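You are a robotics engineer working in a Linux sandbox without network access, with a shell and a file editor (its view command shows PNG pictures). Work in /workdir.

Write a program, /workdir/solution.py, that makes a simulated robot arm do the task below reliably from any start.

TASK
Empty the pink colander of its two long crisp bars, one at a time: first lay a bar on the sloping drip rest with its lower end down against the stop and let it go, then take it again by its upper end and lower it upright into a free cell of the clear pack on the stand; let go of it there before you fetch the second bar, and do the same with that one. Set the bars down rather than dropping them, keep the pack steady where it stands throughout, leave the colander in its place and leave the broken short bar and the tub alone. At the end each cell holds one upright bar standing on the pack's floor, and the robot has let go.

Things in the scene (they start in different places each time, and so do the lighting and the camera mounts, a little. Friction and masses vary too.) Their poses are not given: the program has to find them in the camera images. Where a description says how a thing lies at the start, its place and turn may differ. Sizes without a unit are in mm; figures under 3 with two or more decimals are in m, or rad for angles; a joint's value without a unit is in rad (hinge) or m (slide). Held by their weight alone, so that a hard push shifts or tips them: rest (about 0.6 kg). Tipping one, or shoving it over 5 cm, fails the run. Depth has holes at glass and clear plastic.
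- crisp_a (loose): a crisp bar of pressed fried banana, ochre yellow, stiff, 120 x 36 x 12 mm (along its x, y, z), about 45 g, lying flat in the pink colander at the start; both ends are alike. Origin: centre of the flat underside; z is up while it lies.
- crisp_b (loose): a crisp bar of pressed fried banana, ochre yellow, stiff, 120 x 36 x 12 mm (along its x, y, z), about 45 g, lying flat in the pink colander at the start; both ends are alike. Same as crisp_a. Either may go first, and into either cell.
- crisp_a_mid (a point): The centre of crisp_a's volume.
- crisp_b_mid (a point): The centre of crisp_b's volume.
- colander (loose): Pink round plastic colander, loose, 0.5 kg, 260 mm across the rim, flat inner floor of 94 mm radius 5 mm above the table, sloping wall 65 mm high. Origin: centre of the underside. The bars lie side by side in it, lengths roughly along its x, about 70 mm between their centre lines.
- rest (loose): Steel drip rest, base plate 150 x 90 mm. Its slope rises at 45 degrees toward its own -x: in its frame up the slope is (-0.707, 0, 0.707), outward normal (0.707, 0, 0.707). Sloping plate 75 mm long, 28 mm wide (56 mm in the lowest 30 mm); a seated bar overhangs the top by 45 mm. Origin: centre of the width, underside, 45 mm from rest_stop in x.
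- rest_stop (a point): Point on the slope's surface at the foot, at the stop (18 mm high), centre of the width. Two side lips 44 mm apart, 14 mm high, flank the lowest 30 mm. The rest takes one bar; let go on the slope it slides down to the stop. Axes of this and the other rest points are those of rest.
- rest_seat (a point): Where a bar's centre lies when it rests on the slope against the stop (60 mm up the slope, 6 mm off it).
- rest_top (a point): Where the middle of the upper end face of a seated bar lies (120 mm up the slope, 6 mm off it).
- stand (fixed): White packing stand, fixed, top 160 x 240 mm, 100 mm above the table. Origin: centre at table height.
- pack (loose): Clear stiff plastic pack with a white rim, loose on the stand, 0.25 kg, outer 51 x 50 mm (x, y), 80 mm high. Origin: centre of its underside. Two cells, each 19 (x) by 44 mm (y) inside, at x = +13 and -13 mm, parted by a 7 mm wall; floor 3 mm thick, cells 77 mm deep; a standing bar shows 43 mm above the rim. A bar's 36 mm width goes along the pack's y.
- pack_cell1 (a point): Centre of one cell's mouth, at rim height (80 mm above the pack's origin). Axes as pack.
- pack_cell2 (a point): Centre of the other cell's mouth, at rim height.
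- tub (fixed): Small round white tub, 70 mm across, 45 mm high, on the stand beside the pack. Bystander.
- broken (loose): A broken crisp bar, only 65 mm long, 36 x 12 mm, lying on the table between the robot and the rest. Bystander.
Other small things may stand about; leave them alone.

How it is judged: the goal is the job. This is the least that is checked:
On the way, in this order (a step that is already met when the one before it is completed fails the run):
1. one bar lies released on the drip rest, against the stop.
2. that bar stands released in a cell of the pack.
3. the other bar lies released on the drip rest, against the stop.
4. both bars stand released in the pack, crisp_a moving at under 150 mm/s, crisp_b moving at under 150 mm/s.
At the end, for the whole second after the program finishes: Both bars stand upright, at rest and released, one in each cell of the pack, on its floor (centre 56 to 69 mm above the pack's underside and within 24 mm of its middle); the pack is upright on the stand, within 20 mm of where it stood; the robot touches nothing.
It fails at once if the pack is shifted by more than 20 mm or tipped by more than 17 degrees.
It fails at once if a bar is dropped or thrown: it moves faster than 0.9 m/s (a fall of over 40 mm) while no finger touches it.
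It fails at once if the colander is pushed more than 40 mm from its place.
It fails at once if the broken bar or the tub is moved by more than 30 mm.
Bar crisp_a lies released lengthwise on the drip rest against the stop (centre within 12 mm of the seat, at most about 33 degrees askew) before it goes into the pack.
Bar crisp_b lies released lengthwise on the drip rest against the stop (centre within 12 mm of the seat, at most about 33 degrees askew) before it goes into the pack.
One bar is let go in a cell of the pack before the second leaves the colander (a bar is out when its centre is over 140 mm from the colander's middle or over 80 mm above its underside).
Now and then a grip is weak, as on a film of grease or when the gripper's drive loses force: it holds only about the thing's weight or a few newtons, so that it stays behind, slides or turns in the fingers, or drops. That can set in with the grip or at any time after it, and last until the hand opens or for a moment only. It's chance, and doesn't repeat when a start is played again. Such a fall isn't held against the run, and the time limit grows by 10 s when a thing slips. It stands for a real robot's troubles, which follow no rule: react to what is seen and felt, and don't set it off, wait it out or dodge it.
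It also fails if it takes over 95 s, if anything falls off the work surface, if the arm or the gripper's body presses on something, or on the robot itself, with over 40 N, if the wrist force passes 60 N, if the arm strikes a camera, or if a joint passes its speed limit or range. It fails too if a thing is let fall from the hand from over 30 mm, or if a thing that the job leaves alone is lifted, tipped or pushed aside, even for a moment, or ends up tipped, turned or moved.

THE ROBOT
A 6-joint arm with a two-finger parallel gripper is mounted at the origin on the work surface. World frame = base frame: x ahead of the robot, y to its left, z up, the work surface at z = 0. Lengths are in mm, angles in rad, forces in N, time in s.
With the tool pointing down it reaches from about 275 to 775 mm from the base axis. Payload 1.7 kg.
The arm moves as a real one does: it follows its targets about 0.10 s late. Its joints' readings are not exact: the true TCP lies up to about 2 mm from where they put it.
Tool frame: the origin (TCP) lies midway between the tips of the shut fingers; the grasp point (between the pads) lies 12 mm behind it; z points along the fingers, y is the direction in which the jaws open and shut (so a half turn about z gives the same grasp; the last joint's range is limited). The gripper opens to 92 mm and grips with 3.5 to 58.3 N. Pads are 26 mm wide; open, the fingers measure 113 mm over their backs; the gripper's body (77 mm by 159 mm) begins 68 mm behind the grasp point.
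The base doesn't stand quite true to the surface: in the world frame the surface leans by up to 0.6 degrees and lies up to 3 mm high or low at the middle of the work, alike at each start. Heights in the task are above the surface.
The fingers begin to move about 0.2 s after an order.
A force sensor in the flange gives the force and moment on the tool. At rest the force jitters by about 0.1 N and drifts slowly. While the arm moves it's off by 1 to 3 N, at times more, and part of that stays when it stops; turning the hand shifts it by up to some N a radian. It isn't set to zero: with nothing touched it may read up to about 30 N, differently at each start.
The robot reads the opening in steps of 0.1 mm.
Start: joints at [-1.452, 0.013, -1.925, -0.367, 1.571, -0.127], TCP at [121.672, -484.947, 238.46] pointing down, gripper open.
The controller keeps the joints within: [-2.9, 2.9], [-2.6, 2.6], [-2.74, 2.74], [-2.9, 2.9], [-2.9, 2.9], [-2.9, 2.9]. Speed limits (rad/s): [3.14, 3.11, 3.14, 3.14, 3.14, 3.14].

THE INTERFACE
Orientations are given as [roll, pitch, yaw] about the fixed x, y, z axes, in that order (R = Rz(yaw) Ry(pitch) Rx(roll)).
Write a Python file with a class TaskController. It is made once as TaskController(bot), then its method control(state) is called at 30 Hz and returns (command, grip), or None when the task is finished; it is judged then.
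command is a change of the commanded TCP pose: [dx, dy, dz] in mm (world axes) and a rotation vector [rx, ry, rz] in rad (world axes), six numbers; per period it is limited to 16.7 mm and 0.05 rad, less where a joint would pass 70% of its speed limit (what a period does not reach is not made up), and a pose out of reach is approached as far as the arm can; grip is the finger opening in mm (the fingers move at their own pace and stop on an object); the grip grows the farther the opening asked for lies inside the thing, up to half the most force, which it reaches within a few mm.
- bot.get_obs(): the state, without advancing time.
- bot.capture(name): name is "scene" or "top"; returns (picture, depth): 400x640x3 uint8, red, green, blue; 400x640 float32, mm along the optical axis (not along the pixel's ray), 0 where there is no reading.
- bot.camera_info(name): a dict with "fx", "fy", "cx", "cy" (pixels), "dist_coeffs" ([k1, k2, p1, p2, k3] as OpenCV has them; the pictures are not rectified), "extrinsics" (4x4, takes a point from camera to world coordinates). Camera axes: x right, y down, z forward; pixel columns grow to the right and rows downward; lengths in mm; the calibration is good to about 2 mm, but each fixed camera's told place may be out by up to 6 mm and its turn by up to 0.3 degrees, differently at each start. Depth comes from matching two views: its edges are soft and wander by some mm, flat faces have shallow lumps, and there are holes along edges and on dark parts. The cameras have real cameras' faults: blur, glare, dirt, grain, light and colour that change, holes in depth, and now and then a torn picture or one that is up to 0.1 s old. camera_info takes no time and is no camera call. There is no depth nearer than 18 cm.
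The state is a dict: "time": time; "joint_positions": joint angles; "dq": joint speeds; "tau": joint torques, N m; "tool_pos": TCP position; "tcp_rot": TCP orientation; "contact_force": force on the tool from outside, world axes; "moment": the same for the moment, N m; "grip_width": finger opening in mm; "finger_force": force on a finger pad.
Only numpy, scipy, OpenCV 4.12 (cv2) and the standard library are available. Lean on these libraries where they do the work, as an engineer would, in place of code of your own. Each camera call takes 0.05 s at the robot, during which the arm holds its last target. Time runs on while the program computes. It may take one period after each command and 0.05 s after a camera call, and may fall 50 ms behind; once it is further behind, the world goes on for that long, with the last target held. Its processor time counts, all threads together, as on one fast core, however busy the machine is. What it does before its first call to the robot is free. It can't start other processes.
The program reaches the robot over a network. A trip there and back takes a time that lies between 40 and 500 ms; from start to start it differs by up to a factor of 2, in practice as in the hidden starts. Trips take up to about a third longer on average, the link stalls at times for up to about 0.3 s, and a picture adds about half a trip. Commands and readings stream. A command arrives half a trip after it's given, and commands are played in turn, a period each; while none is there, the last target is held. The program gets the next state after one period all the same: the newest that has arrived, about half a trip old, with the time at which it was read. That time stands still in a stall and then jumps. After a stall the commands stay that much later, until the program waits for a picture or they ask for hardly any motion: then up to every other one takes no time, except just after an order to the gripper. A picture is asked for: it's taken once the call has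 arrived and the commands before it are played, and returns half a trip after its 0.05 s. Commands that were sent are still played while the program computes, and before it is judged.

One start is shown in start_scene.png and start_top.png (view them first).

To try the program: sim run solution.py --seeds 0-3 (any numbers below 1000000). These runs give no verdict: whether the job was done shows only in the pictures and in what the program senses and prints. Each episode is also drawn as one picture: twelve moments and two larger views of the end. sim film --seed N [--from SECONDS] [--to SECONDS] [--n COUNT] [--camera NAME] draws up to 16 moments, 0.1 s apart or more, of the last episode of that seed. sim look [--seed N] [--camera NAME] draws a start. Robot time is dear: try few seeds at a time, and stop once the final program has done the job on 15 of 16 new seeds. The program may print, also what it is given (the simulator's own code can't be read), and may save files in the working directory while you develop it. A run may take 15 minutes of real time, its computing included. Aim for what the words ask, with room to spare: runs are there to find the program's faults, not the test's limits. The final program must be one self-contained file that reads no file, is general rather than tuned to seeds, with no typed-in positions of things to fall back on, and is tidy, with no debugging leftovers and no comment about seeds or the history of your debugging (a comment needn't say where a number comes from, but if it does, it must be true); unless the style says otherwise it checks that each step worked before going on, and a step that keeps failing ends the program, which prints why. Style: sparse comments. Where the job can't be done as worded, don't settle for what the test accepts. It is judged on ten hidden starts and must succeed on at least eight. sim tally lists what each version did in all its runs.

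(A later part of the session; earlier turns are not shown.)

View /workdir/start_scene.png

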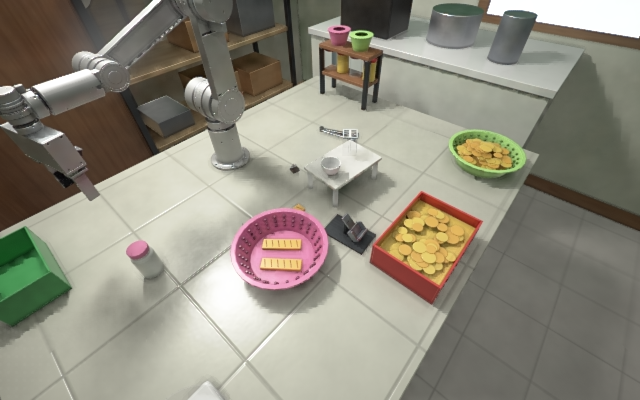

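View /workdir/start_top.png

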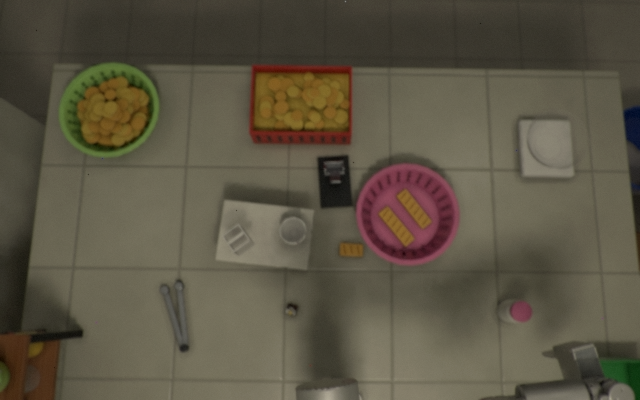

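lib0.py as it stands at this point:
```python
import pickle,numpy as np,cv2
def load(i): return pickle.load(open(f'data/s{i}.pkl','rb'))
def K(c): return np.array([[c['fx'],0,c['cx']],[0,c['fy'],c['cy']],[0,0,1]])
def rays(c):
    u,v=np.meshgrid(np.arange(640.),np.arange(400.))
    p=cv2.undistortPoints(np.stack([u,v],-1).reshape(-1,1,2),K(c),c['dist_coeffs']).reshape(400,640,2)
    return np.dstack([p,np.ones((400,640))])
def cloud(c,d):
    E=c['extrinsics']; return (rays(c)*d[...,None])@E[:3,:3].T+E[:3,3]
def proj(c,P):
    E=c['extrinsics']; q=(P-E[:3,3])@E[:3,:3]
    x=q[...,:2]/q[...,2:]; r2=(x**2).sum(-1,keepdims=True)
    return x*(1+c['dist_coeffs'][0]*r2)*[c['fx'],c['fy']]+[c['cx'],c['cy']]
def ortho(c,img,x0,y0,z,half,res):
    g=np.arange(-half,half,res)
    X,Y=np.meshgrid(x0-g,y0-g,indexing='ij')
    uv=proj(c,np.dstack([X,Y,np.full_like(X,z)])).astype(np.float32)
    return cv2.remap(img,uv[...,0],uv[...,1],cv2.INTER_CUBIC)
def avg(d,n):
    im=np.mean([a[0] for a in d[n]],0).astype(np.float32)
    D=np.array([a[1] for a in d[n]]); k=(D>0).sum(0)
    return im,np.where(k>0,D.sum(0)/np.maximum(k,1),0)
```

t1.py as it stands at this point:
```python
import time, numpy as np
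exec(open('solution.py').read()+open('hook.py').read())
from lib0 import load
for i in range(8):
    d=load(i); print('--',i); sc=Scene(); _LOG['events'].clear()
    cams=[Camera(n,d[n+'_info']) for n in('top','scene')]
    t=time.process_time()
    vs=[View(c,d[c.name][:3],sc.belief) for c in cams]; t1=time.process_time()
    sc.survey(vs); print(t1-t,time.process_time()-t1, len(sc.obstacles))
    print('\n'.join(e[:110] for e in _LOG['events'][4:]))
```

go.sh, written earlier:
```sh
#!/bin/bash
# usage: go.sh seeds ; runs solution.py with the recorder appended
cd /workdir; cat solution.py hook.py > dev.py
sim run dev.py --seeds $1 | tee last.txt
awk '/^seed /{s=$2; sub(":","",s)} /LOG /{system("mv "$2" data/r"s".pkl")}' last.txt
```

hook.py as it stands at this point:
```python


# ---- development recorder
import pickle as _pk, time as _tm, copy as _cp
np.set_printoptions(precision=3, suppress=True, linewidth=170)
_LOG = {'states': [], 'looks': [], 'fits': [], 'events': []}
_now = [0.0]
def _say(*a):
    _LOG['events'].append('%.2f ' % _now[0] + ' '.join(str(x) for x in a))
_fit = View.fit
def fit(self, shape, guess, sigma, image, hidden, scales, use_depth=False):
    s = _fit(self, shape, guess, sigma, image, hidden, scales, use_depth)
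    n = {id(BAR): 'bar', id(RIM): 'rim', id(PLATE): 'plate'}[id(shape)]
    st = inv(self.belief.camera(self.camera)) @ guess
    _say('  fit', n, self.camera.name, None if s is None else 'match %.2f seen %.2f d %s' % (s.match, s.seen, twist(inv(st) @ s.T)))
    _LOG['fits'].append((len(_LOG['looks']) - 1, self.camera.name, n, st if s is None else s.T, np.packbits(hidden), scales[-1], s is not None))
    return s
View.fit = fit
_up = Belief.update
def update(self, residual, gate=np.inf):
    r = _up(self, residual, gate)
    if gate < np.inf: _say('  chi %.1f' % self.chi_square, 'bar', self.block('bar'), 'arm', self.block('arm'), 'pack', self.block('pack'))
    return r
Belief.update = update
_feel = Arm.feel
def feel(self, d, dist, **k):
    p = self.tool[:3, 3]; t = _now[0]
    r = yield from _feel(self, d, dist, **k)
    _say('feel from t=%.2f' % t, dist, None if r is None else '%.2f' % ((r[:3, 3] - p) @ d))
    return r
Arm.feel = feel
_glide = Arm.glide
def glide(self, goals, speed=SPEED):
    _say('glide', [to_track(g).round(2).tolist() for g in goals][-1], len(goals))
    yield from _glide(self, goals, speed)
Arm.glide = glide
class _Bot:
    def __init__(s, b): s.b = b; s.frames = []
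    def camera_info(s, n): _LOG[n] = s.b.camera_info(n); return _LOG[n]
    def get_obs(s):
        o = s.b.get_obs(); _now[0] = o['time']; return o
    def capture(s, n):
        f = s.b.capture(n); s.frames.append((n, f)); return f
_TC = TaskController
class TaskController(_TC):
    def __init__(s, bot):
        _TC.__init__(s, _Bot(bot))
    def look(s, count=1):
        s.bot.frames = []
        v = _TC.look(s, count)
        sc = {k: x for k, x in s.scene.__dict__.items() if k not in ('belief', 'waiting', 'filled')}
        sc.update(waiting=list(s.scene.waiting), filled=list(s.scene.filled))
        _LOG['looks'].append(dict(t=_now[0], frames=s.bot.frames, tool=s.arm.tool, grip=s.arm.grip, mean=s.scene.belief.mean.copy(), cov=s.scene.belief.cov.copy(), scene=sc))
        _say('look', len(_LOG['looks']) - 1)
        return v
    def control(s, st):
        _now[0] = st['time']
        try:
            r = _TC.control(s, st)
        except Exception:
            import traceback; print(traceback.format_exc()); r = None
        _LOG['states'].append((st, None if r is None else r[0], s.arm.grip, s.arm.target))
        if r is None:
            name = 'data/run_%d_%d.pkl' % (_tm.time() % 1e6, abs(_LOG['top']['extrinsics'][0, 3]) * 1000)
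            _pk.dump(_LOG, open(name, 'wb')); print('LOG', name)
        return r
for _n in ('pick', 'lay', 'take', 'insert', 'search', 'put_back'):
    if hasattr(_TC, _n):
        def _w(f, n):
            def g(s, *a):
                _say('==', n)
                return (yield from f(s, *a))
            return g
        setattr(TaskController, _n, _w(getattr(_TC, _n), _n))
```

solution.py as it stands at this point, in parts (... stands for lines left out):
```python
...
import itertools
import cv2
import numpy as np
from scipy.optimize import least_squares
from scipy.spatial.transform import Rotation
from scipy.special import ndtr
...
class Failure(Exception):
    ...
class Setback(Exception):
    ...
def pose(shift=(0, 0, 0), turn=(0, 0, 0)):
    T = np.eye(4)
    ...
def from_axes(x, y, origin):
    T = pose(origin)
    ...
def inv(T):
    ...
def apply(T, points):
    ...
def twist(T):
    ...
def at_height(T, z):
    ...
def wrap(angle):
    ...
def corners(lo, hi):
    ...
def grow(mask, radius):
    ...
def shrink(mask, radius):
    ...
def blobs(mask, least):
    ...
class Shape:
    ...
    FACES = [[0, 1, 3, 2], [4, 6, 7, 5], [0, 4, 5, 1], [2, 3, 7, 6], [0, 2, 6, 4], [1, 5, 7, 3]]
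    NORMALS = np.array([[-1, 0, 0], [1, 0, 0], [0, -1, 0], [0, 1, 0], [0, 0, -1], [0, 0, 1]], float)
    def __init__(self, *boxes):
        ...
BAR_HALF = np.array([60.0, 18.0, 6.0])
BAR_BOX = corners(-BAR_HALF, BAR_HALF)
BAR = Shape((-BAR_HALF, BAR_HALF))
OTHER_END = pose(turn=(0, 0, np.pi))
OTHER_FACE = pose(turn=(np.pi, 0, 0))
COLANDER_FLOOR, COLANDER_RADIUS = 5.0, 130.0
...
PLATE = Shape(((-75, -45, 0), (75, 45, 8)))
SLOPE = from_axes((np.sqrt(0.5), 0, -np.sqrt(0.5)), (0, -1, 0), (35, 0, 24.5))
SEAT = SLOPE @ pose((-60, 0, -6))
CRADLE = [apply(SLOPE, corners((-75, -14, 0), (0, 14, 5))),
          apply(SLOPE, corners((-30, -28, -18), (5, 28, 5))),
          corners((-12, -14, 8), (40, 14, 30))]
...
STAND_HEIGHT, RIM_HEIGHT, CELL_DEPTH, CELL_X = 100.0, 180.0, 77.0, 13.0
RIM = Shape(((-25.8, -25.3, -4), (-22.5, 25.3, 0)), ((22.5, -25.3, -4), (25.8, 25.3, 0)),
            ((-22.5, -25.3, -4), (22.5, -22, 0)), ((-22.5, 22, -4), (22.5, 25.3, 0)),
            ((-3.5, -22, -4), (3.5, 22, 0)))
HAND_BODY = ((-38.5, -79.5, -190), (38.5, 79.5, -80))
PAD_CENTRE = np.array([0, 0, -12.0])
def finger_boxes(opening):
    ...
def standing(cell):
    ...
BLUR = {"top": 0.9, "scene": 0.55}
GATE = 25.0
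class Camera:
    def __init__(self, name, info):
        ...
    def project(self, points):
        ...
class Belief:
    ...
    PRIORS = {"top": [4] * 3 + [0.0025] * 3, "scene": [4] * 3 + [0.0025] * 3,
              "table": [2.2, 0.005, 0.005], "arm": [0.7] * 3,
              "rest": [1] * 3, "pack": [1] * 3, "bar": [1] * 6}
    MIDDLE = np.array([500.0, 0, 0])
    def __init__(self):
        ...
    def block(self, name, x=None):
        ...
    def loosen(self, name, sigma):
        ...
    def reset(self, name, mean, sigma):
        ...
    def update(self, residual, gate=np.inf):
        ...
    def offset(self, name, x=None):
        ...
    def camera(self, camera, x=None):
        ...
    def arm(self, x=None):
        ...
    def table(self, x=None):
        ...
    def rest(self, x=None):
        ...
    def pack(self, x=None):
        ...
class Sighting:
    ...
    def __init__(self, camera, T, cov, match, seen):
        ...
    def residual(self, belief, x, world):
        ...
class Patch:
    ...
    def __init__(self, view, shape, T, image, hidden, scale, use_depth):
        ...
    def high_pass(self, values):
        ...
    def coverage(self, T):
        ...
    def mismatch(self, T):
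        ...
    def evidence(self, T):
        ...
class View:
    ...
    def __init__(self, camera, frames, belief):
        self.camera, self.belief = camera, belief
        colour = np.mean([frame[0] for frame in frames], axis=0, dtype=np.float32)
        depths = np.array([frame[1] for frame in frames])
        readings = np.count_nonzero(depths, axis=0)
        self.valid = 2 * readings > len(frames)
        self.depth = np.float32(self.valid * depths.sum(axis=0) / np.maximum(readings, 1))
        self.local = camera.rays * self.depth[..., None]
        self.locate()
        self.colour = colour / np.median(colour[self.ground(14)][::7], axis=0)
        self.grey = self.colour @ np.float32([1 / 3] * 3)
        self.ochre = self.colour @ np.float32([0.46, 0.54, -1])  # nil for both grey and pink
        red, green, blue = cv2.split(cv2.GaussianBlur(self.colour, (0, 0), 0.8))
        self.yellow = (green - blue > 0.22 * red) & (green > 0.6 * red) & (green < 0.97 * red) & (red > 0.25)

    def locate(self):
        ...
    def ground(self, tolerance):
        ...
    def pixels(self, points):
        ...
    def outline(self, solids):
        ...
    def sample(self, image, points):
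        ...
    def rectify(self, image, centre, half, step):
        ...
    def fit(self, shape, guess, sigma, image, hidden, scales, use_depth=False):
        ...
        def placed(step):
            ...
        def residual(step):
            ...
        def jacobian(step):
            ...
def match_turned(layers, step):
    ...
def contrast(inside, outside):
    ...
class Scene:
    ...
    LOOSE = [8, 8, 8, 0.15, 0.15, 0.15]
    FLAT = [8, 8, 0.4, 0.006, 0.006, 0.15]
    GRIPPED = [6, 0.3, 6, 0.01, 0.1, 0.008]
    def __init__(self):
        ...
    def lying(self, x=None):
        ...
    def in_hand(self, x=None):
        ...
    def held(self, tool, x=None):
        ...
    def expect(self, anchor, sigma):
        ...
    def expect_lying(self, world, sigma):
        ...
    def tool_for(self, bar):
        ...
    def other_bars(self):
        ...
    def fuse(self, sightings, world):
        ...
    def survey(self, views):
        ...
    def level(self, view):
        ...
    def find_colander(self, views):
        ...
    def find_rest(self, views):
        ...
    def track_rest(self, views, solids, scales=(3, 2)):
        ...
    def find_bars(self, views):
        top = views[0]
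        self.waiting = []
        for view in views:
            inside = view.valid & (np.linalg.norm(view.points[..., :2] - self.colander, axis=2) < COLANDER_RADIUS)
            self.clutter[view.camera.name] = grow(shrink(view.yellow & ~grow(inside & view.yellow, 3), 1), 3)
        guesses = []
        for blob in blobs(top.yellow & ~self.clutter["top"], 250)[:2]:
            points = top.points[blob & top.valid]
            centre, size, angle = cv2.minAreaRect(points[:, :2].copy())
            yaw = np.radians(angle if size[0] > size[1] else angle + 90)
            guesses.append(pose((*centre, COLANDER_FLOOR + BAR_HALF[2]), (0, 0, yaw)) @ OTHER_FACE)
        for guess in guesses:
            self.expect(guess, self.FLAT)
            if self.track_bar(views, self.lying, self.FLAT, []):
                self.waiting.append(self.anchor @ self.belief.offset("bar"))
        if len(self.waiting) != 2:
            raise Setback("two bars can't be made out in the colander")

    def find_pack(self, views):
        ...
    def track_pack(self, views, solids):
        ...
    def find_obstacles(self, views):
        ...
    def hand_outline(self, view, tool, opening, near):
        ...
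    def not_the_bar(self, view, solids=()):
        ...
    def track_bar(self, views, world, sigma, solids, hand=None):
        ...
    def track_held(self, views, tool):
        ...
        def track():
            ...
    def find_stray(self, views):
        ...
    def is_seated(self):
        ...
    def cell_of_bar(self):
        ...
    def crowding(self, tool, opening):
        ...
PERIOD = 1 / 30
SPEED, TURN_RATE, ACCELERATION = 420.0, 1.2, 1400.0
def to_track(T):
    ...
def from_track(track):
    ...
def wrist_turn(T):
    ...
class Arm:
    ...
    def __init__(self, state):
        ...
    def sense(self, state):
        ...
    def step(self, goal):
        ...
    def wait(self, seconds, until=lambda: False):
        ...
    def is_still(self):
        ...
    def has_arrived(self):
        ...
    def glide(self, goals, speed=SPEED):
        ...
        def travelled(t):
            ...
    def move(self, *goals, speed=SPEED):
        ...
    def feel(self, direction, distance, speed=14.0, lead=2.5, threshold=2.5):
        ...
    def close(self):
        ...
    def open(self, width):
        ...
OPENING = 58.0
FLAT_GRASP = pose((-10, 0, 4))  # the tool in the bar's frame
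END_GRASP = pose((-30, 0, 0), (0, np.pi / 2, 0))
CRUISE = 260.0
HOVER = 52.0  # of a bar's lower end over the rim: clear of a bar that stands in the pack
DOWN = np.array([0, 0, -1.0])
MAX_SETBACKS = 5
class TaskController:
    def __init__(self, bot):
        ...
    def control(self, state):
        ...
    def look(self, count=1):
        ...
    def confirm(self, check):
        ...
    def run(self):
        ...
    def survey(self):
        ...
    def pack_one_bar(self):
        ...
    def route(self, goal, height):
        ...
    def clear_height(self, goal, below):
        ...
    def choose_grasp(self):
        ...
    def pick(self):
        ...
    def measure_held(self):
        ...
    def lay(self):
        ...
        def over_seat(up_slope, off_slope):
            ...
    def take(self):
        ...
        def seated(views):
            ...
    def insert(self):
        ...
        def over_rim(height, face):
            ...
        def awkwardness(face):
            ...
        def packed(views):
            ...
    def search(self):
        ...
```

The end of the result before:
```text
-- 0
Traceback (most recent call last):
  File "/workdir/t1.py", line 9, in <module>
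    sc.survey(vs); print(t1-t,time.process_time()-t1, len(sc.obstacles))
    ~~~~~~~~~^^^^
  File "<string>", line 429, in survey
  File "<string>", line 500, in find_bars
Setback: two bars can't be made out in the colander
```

```bash
cd /workdir; cat > t3.py <<'E'
import time, numpy as np
exec(open('solution.py').read()+open('hook.py').read())
from lib0 import load
out=[]
for i in range(8):
    d=load(i); sc=Scene(); _LOG['events'].clear()
    cams=[Camera(n,d[n+'_info']) for n in('top','scene')]
    vs=[View(c,d[c.name][:3],sc.belief) for c in cams]
    try: sc.survey(vs)
    except Setback as e: print(e)
    if i<2: print('\n'.join(e[:110] for e in _LOG['events'][4:]))
    row=[]
    for v in vs:
        u,w=v.pixels(np.array([[*sc.colander,10]]))[0].astype(int)
        c=v.colour[w-50:w+50,u-50:u+50]; y=v.yellow[w-50:w+50,u-50:u+50]; o=v.ochre[w-50:w+50,u-50:u+50]
        print(i,v.camera.name,np.median(c[shrink(y,2)],0),np.median(c[~grow(y,2)&grow(y,5)],0), np.median(o[shrink(y,2)]),np.median(o[~grow(y,2)&grow(y,5)]))
        row+= [c*150,np.dstack([y*255,y*255,sc.clutter[v.camera.name][w-50:w+50,u-50:u+50]*255]),np.dstack([o*170+60]*3)]
    out.append(np.hstack(row))
cv2.imwrite('pics/y.png',cv2.resize(np.uint8(np.clip(np.vstack(out),0,255))[...,::-1],None,fx=2,fy=2,interpolation=0))
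E
OMP_NUM_THREADS=1 python3 t3.py
```

View /workdir/pics/y.png

```text
two bars can't be made out in the colander

0 top [1.254 0.973 0.596] [1.138 0.708 0.779] 0.51006585 0.08302641
0 scene [0.966 0.815 0.567] [1.25  0.993 0.936] 0.31355426 0.19149554
0.00   fit bar top match 0.94 seen 1.00 d [-1.062 -0.108 -0.636  0.002 -0.001 -0.004]
0.00   fit bar scene match 0.90 seen 1.00 d [-2.77  -0.971  1.43  -0.004  0.006 -0.002]
0.00   chi 0.0 bar [-1.073 -0.047 -0.005  0.    -0.    -0.004] arm [-0. -0. -0.] pack [ 0. -0.  0.]
0.00   fit bar top match 0.94 seen 1.00 d [ 0.672 -0.048 -0.576  0.002 -0.     0.   ]
0.00   fit bar scene match 0.89 seen 1.00 d [-1.891 -0.578  0.353 -0.007  0.012  0.003]
0.00   chi 0.0 bar [ 0.436  0.015 -0.004  0.     0.     0.   ] arm [-0. -0. -0.] pack [ 0. -0.  0.]
0.00   fit rim top match 0.56 seen 1.00 d [-2.36   0.206 -0.051 -0.    -0.002  0.02 ]
0.00   chi 0.2 bar [ 0.876  0.358 -0.003  0.     0.     0.   ] arm [-0. -0. -0.] pack [526.972 396.025   1.677
0.00   fit rim scene match 0.77 seen 1.00 d [ 0.879 -0.522  0.107 -0.002 -0.002  0.007]
0.00   chi 0.5 bar [ 0.942  0.237 -0.003  0.     0.     0.001] arm [-0. -0. -0.] pack [527.135 396.13    1.679
1 top [1.054 0.834 0.473] [0.937 0.552 0.72 ] 0.46043104 -0.009480536
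1 scene [1.365 1.148 0.819] [1.142 0.778 0.876] 0.4158572 0.06375271
2 top [1.168 0.948 0.577] [1.031 0.627 0.833] 0.46991044 -0.033914894
2 scene [1.175 0.991 0.584] [1.106 0.689 0.861] 0.4500987 0.030695856
3 top [1.075 0.816 0.403] [0.937 0.495 0.701] 0.5370207 -0.016517729
3 scene [1.224 0.981 0.574] [1.037 0.617 0.833] 0.5088679 -0.033301473
4 top [1.211 0.939 0.471] [1.065 0.59  0.814] 0.58929974 -0.017890513
4 scene [1.167 0.909 0.5  ] [1.013 0.593 0.779] 0.529465 -0.005236596
5 top [1.093 0.851 0.467] [0.96  0.552 0.739] 0.49253923 -0.019670188
5 scene [1.281 1.03  0.597] [1.096 0.657 0.888] 0.5419481 -0.036644667
6 top [1.11  0.828 0.406] [1.02  0.536 0.781] 0.548813 -0.026811063
6 scene [0.638 0.512 0.279] [1.081 0.644 0.825] 0.2905097 0.015011907
7 top [1.122 0.856 0.421] [0.955 0.513 0.692] 0.5598744 -0.0020220578
7 scene [1.187 0.954 0.565] [1.047 0.644 0.848] 0.47649747 -0.020310044
```

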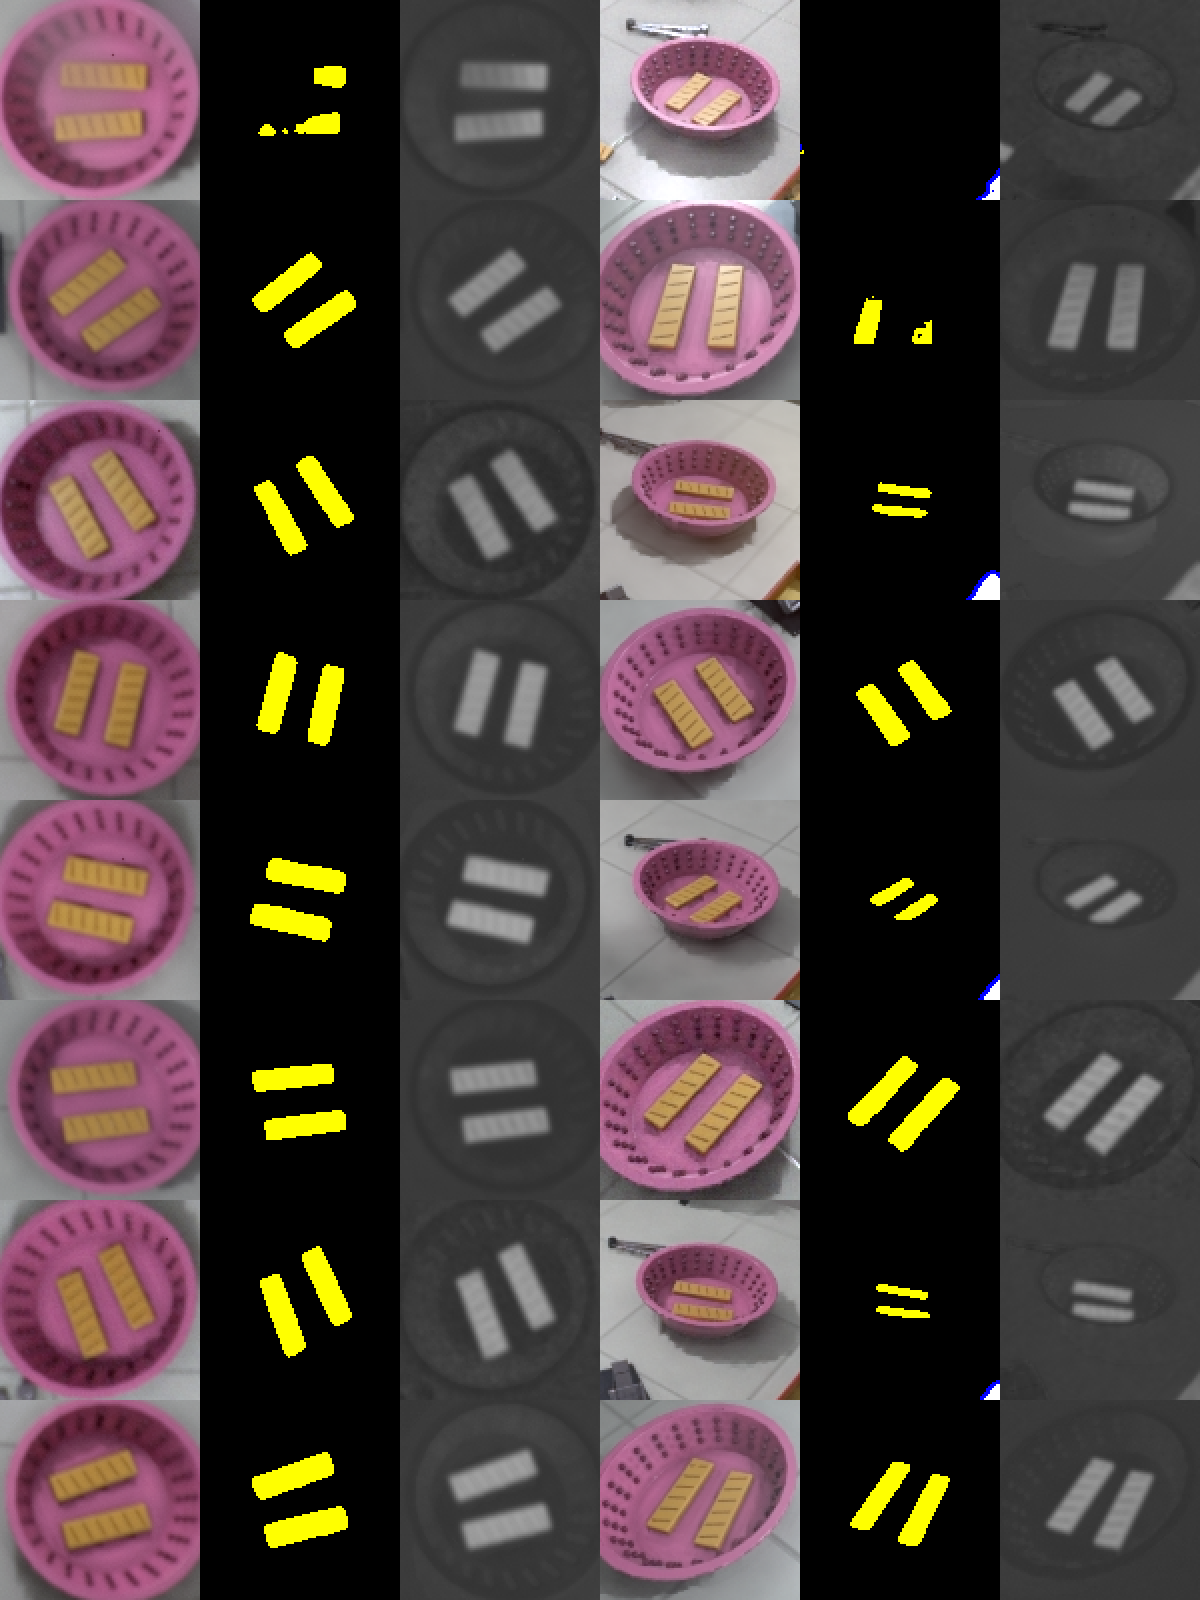

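```bash
cd /workdir; python3 - <<'E'
s=open('solution.py').read()
s=s.replace("""        self.yellow = (green - blue > 0.22 * red) & (green > 0.6 * red) & (green < 0.97 * red) & (red > 0.25)
""","""        amount = cv2.GaussianBlur(self.ochre, (0, 0), 0.8)
        self.yellow = (amount > 0.06 + 0.12 * np.minimum(red, 1.2)) & (red > green) & (red - green < 1.2 * amount)
""").replace("red, green, blue = cv2.split(cv2.GaussianBlur(self.colour, (0, 0), 0.8))","red, green, _ = cv2.split(cv2.GaussianBlur(self.colour, (0, 0), 0.8))")
s=s.replace("""            self.clutter[view.camera.name] = grow(shrink(view.yellow & ~grow(inside & view.yellow, 3), 1), 3)
        guesses = []
        for blob in blobs(top.yellow & ~self.clutter["top"], 250)[:2]:
""","""            others = view.yellow & (view.height > 6) & ~grow(inside & view.yellow, 3)
            self.clutter[view.camera.name] = grow(shrink(others, 1), 4)
        guesses = []
        floor = np.linalg.norm(top.points[..., :2] - self.colander, axis=2) < COLANDER_RADIUS - 20
        for blob in blobs(top.yellow & (floor | ~top.valid) & ~self.clutter["top"], 250)[:2]:
""")
open('solution.py','w').write(s)
h=open('hook.py').read()
h=h.replace("""'match %.2f seen %.2f d %s' % (s.match, s.seen, twist(inv(st) @ s.T)))""","""'match %.2f seen %.2f d %s sd %s' % (s.match, s.seen, twist(inv(st) @ s.T), (np.diag(s.whiten.T @ s.whiten) ** -.5)))""")
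open('hook.py','w').write(h)
E
sed -i 's/e\[:110\]/e[:160]/' t1.py; OMP_NUM_THREADS=1 python3 t1.py | cut -c1-150 | grep -v '^0.00   chi' | head -70; OMP_NUM_THREADS=1 python3 t3.py >/dev/null
```

```text
-- 0
0.03563253700000002 0.595335042 26627
0.00   fit bar top match 0.90 seen 1.00 d [-0.759 -0.159  0.291  0.004  0.     0.017] sd [0.682 0.475 2.035 0.096 0.044 0.01 ]
0.00   fit bar scene match 0.88 seen 1.00 d [-0.162  0.49   0.928  0.002 -0.006  0.01 ] sd [1.284 0.711 0.888 0.063 0.024 0.021]
0.00   fit bar top match 0.84 seen 1.00 d [ 0.653 -0.516  1.021  0.004  0.003 -0.009] sd [0.736 0.491 1.924 0.106 0.041 0.01 ]
0.00   fit bar scene match 0.92 seen 0.83 d [-2.635 -0.224 -0.564  0.001 -0.001 -0.018] sd [1.647 0.72  0.992 0.072 0.025 0.022]
0.00   fit rim top match 0.79 seen 1.00 d [-0.52  -0.848 -0.02  -0.001 -0.001  0.039] sd [0.48  0.557 1.717 0.042 0.045 0.015]
0.00   fit rim scene match 0.84 seen 1.00 d [ 1.745  1.576  0.609 -0.001  0.001 -0.001] sd [0.436 0.461 0.61  0.018 0.019 0.013]
-- 1
0.042536812000000035 0.6532732370000001 25065
0.00   fit bar top match 0.94 seen 1.00 d [-0.145 -0.392 -0.603  0.002 -0.001 -0.011] sd [0.779 0.471 2.17  0.08  0.048 0.01 ]
0.00   fit bar scene match 0.90 seen 1.00 d [-1.982 -1.223  1.333 -0.004  0.007 -0.009] sd [0.611 0.437 0.924 0.045 0.022 0.012]
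0.00   fit bar top match 0.94 seen 1.00 d [-0.105 -0.345 -0.653  0.002 -0.    -0.004] sd [0.788 0.483 2.068 0.089 0.045 0.011]
0.00   fit bar scene match 0.89 seen 1.00 d [-1.557 -0.448  0.409 -0.007  0.012 -0.   ] sd [0.596 0.43  0.99  0.055 0.023 0.012]
0.00   fit rim top match 0.56 seen 1.00 d [-2.35   0.219 -0.05  -0.    -0.002  0.021] sd [0.452 0.784 1.414 0.05  0.046 0.017]
0.00   fit rim scene match 0.77 seen 1.00 d [ 1.919 -1.113  0.199 -0.002 -0.001  0.005] sd [0.97  0.965 0.558 0.024 0.025 0.035]
-- 2
0.020206796000000082 0.6266864209999998 25606
0.00   fit bar top match 0.91 seen 1.00 d [-0.538 -0.251  0.106 -0.006  0.003 -0.002] sd [0.706 0.468 1.79  0.097 0.039 0.01 ]
0.00   fit bar scene match 0.60 seen 1.00 d [-0.121  0.455  2.012  0.007  0.002  0.001] sd [1.074 0.967 0.715 0.04  0.019 0.026]
0.00   fit bar top match 0.91 seen 1.00 d [-0.509  0.435  1.298 -0.005  0.003 -0.011] sd [0.747 0.47  2.147 0.084 0.048 0.01 ]
0.00   fit bar scene match 0.89 seen 0.64 d [-0.628  2.469  0.299 -0.004  0.    -0.004] sd [1.02  1.138 0.881 0.062 0.02  0.025]
0.00   fit rim top match 0.66 seen 1.00 d [-1.493  0.667  0.106  0.001  0.     0.024] sd [0.523 0.586 1.764 0.045 0.049 0.016]
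0.00   fit rim scene match 0.69 seen 1.00 d [ 1.931 -1.238 -0.165  0.001  0.002 -0.005] sd [0.408 0.559 0.578 0.023 0.018 0.014]
-- 3
0.018609513999999994 0.5994207010000001 25107
0.00   fit bar top match 0.92 seen 1.00 d [ 1.499  0.769 -0.688 -0.005  0.003  0.02 ] sd [0.702 0.466 2.435 0.082 0.052 0.01 ]
0.00   fit bar scene match 0.91 seen 1.00 d [2.089 2.928 1.866 0.009 0.002 0.017] sd [0.74  0.483 0.94  0.052 0.023 0.014]
0.00   fit bar top match 0.93 seen 1.00 d [ 0.458  1.658  0.314 -0.005  0.007 -0.023] sd [0.696 0.474 2.106 0.099 0.045 0.01 ]
0.00   fit bar scene match 0.90 seen 1.00 d [ 0.695  2.142  0.478  0.008  0.002 -0.024] sd [0.724 0.457 0.974 0.055 0.024 0.013]
0.00   fit rim top match 0.56 seen 1.00 d [-3.342  0.868 -0.024 -0.001  0.015 -0.008] sd [0.483 0.743 2.104 0.054 0.028 0.019]
0.00   fit rim scene match 0.86 seen 1.00 d [ 1.972 -0.59   0.238 -0.    -0.002  0.047] sd [0.739 0.679 0.514 0.019 0.024 0.024]
-- 4
0.021582455999999972 0.569300626 25117
0.00   fit bar top match 0.92 seen 1.00 d [-1.521 -0.564  0.759  0.004 -0.003 -0.011] sd [0.73  0.479 2.111 0.086 0.045 0.01 ]
0.00   fit bar scene match 0.76 seen 1.00 d [-3.598 -3.021 -0.222  0.002  0.    -0.024] sd [1.441 0.813 0.825 0.047 0.022 0.025]
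0.00   fit bar top match 0.93 seen 1.00 d [-2.235 -0.783  0.277  0.004 -0.004  0.018] sd [0.723 0.492 1.911 0.099 0.04  0.01 ]
0.00   fit bar scene match 0.93 seen 0.77 d [-1.85  -1.586  0.874 -0.001 -0.002  0.011] sd [1.759 0.8   0.93  0.056 0.024 0.024]
0.00   fit rim top match 0.71 seen 1.00 d [-1.13  -0.331 -0.041  0.001  0.003 -0.037] sd [0.484 0.511 1.776 0.047 0.044 0.015]
0.00   fit rim scene match 0.80 seen 1.00 d [0.675 0.712 0.357 0.    0.002 0.005] sd [0.42  0.518 0.596 0.023 0.018 0.014]
-- 5
0.01746405299999987 0.5697909380000001 25588
0.00   fit bar top match 0.93 seen 1.00 d [ 0.159 -0.615  0.892  0.003 -0.001  0.007] sd [0.718 0.475 1.975 0.092 0.044 0.01 ]
0.00   fit bar scene match 0.89 seen 1.00 d [-2.421  1.842 -0.086  0.008 -0.002 -0.003] sd [0.632 0.478 0.789 0.032 0.017 0.011]
0.00   fit bar top match 0.94 seen 1.00 d [-0.194  1.206  2.079  0.005 -0.    -0.016] sd [0.722 0.488 1.765 0.092 0.038 0.01 ]
0.00   fit bar scene match 0.89 seen 1.00 d [-0.561  1.237  0.624  0.    -0.004 -0.023] sd [0.618 0.456 0.856 0.033 0.019 0.011]
0.00   fit rim top match 0.69 seen 1.00 d [-0.441  0.702  0.191 -0.001  0.001 -0.005] sd [0.484 0.555 1.277 0.038 0.037 0.016]
0.00   fit rim scene match 0.78 seen 1.00 d [ 0.934 -0.784  0.373 -0.002 -0.001 -0.011] sd [0.641 0.727 0.54  0.022 0.021 0.027]
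-- 6
0.01847128399999942 0.5581432099999999 25432
0.00   fit bar top match 0.93 seen 1.00 d [ 0.29   1.004 -0.324 -0.008  0.003 -0.018] sd [0.665 0.465 1.641 0.087 0.036 0.01 ]
0.00   fit bar scene match 0.63 seen 1.00 d [ 0.216  1.185  1.706  0.005  0.001 -0.011] sd [1.07  0.96  0.705 0.039 0.018 0.026]
0.00   fit bar top match 0.94 seen 1.00 d [-1.594  0.796  1.802 -0.005 -0.001 -0.003] sd [0.707 0.467 1.928 0.095 0.042 0.01 ]
0.00   fit bar scene match 0.90 seen 0.61 d [-1.977  1.208  1.796 -0.004  0.001  0.003] sd [1.16  1.098 0.853 0.055 0.02  0.026]
0.00   fit rim top match 0.62 seen 1.00 d [-0.712 -0.121 -0.046 -0.     0.009  0.006] sd [0.453 0.745 2.313 0.067 0.032 0.017]
0.00   fit rim scene match 0.66 seen 1.00 d [ 0.47   1.165  0.264 -0.001  0.001 -0.007] sd [0.46  0.504 0.637 0.021 0.021 0.015]
-- 7
0.0180263140000001 0.5882880320000003 25028
0.00   fit bar top match 0.91 seen 1.00 d [ 0.647  0.588 -0.086 -0.002  0.003  0.001] sd [0.709 0.431 2.361 0.067 0.05  0.01 ]
0.00   fit bar scene match 0.90 seen 1.00 d [ 1.827 -1.428  0.279  0.019 -0.002  0.003] sd [0.611 0.493 0.701 0.031 0.017 0.012]
0.00   fit bar top match 0.91 seen 1.00 d [ 1.064 -0.978 -0.314 -0.003  0.003  0.003] sd [0.731 0.435 2.331 0.067 0.051 0.01 ]
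0.00   fit bar scene match 0.92 seen 0.99 d [ 1.417 -1.702  0.246  0.009 -0.     0.002] sd [0.627 0.469 0.777 0.035 0.019 0.013]
0.00   fit rim top match 0.54 seen 1.00 d [ 0.985 -0.353  0.202  0.     0.004 -0.059] sd [0.459 0.652 1.182 0.039 0.037 0.016]
0.00   fit rim scene match 0.85 seen 1.00 d [ 1.087 -0.33   0.208 -0.     0.004  0.006] sd [0.926 1.01  0.54  0.021 0.025 0.034]
```

```bash
cd /workdir; cat > show.py <<'E'
import sys,pickle,numpy as np,cv2
import solution as S
np.set_printoptions(precision=2,suppress=True,linewidth=170)
L=pickle.load(open('data/r%s.pkl'%sys.argv[1],'rb')); mode=sys.argv[2] if len(sys.argv)>2 else 'e'
if 'e' in mode: print('\n'.join(e.split(' sd ')[0] for e in L['events']))
if 'p' in mode:
    cams={n:S.Camera(n,L[n]) for n in('top','scene')}; tiles=[]
    for k,cn,n,T,hid,sc,ok in L['fits']:
        if n!='bar' and 'a' not in mode: continue
        if k==0 and 'a' not in mode: continue
        im=[f for c,f in L['looks'][k]['frames'] if c==cn][0][0].astype(np.float32); im=np.clip(im*150/np.median(im[100:300,200:450]),0,255)
        shape={'bar':S.BAR,'rim':S.RIM,'plate':S.PLATE}[n]
        f=np.einsum("fk,fk->f", S.inv(T)[:3, 3] - shape.quads[:, 0], shape.normals) > 0
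        q=cams[cn].project(S.apply(T,shape.quads[f])); c=np.int32(q.reshape(-1,2).mean(0))-48; c=np.clip(c,0,(544,304))
        w=np.s_[c[1]:c[1]+96,c[0]:c[0]+96]; o=cv2.resize(np.uint8(im[w])[...,::-1],None,fx=3,fy=3,interpolation=cv2.INTER_CUBIC)
        h=cv2.resize(np.unpackbits(hid).reshape(400,640)[w],None,fx=3,fy=3,interpolation=0)
        cv2.drawContours(o,cv2.findContours(h,cv2.RETR_LIST,cv2.CHAIN_APPROX_SIMPLE)[0],-1,(0,0,255),1)
        cv2.polylines(o,np.int32((q-c+.5)*3*16-8),True,(255,0,0) if ok else (0,255,0),1,cv2.LINE_AA,4)
        cv2.putText(o,'%d %s %.1f'%(k,cn,L['looks'][k]['t']),(3,14),0,.5,(255,255,0),1); tiles.append(o)
    while len(tiles)%6: tiles.append(0*tiles[0])
    cv2.imwrite('pics/fit.png',np.vstack([np.hstack(tiles[i:i+6]) for i in range(0,len(tiles),6)]))
if 's' in mode:
    a,b=float(sys.argv[3]),float(sys.argv[4]); f0=None
    for st,c,g,T in L['states']:
        if a<=st['time']<=b:
            if f0 is None: f0=st['contact_force']
            print('%.2f'%st['time'],st['tool_pos'],T[:3,3]-st['tool_pos'],st['contact_force']-f0,'w %.1f g %.0f ff %.1f dq %.3f'%(st['grip_width'],g,st['finger_force'],abs(st['dq']).max()))
if 'q' in mode:
    Q=np.array([s[0]['joint_positions'] for s in L['states']]); D=np.array([s[0]['dq'] for s in L['states']]); print(Q.min(0),Q.max(0),abs(D).max(0))
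E
./go.sh 0; python3 show.py 0 epq; ls pics
```

```text
seed 0: stopped at 95.01 s: out of time (95.01 s, 1.2 s of it while the program computed)
  peaks (forces smoothed over 0.04 s; joint_speed as a share of its limit): {'wrist_N': 7.6, 'joint_speed': 0.72}
seed 0 drawn, picture: /workdir/pics/film_9_0.png
1 run
all_s.png
all_t.png
d.png
f1.png
f2.png
film_9_0.png
r.png
y.png
z.png
Traceback (most recent call last):
  File "/workdir/show.py", line 4, in <module>
    L=pickle.load(open('data/r%s.pkl'%sys.argv[1],'rb')); mode=sys.argv[2] if len(sys.argv)>2 else 'e'
                  ~~~~^^^^^^^^^^^^^^^^^^^^^^^^^^^^^^^^^
FileNotFoundError: [Errno 2] No such file or directory: 'data/r0.pkl'
```

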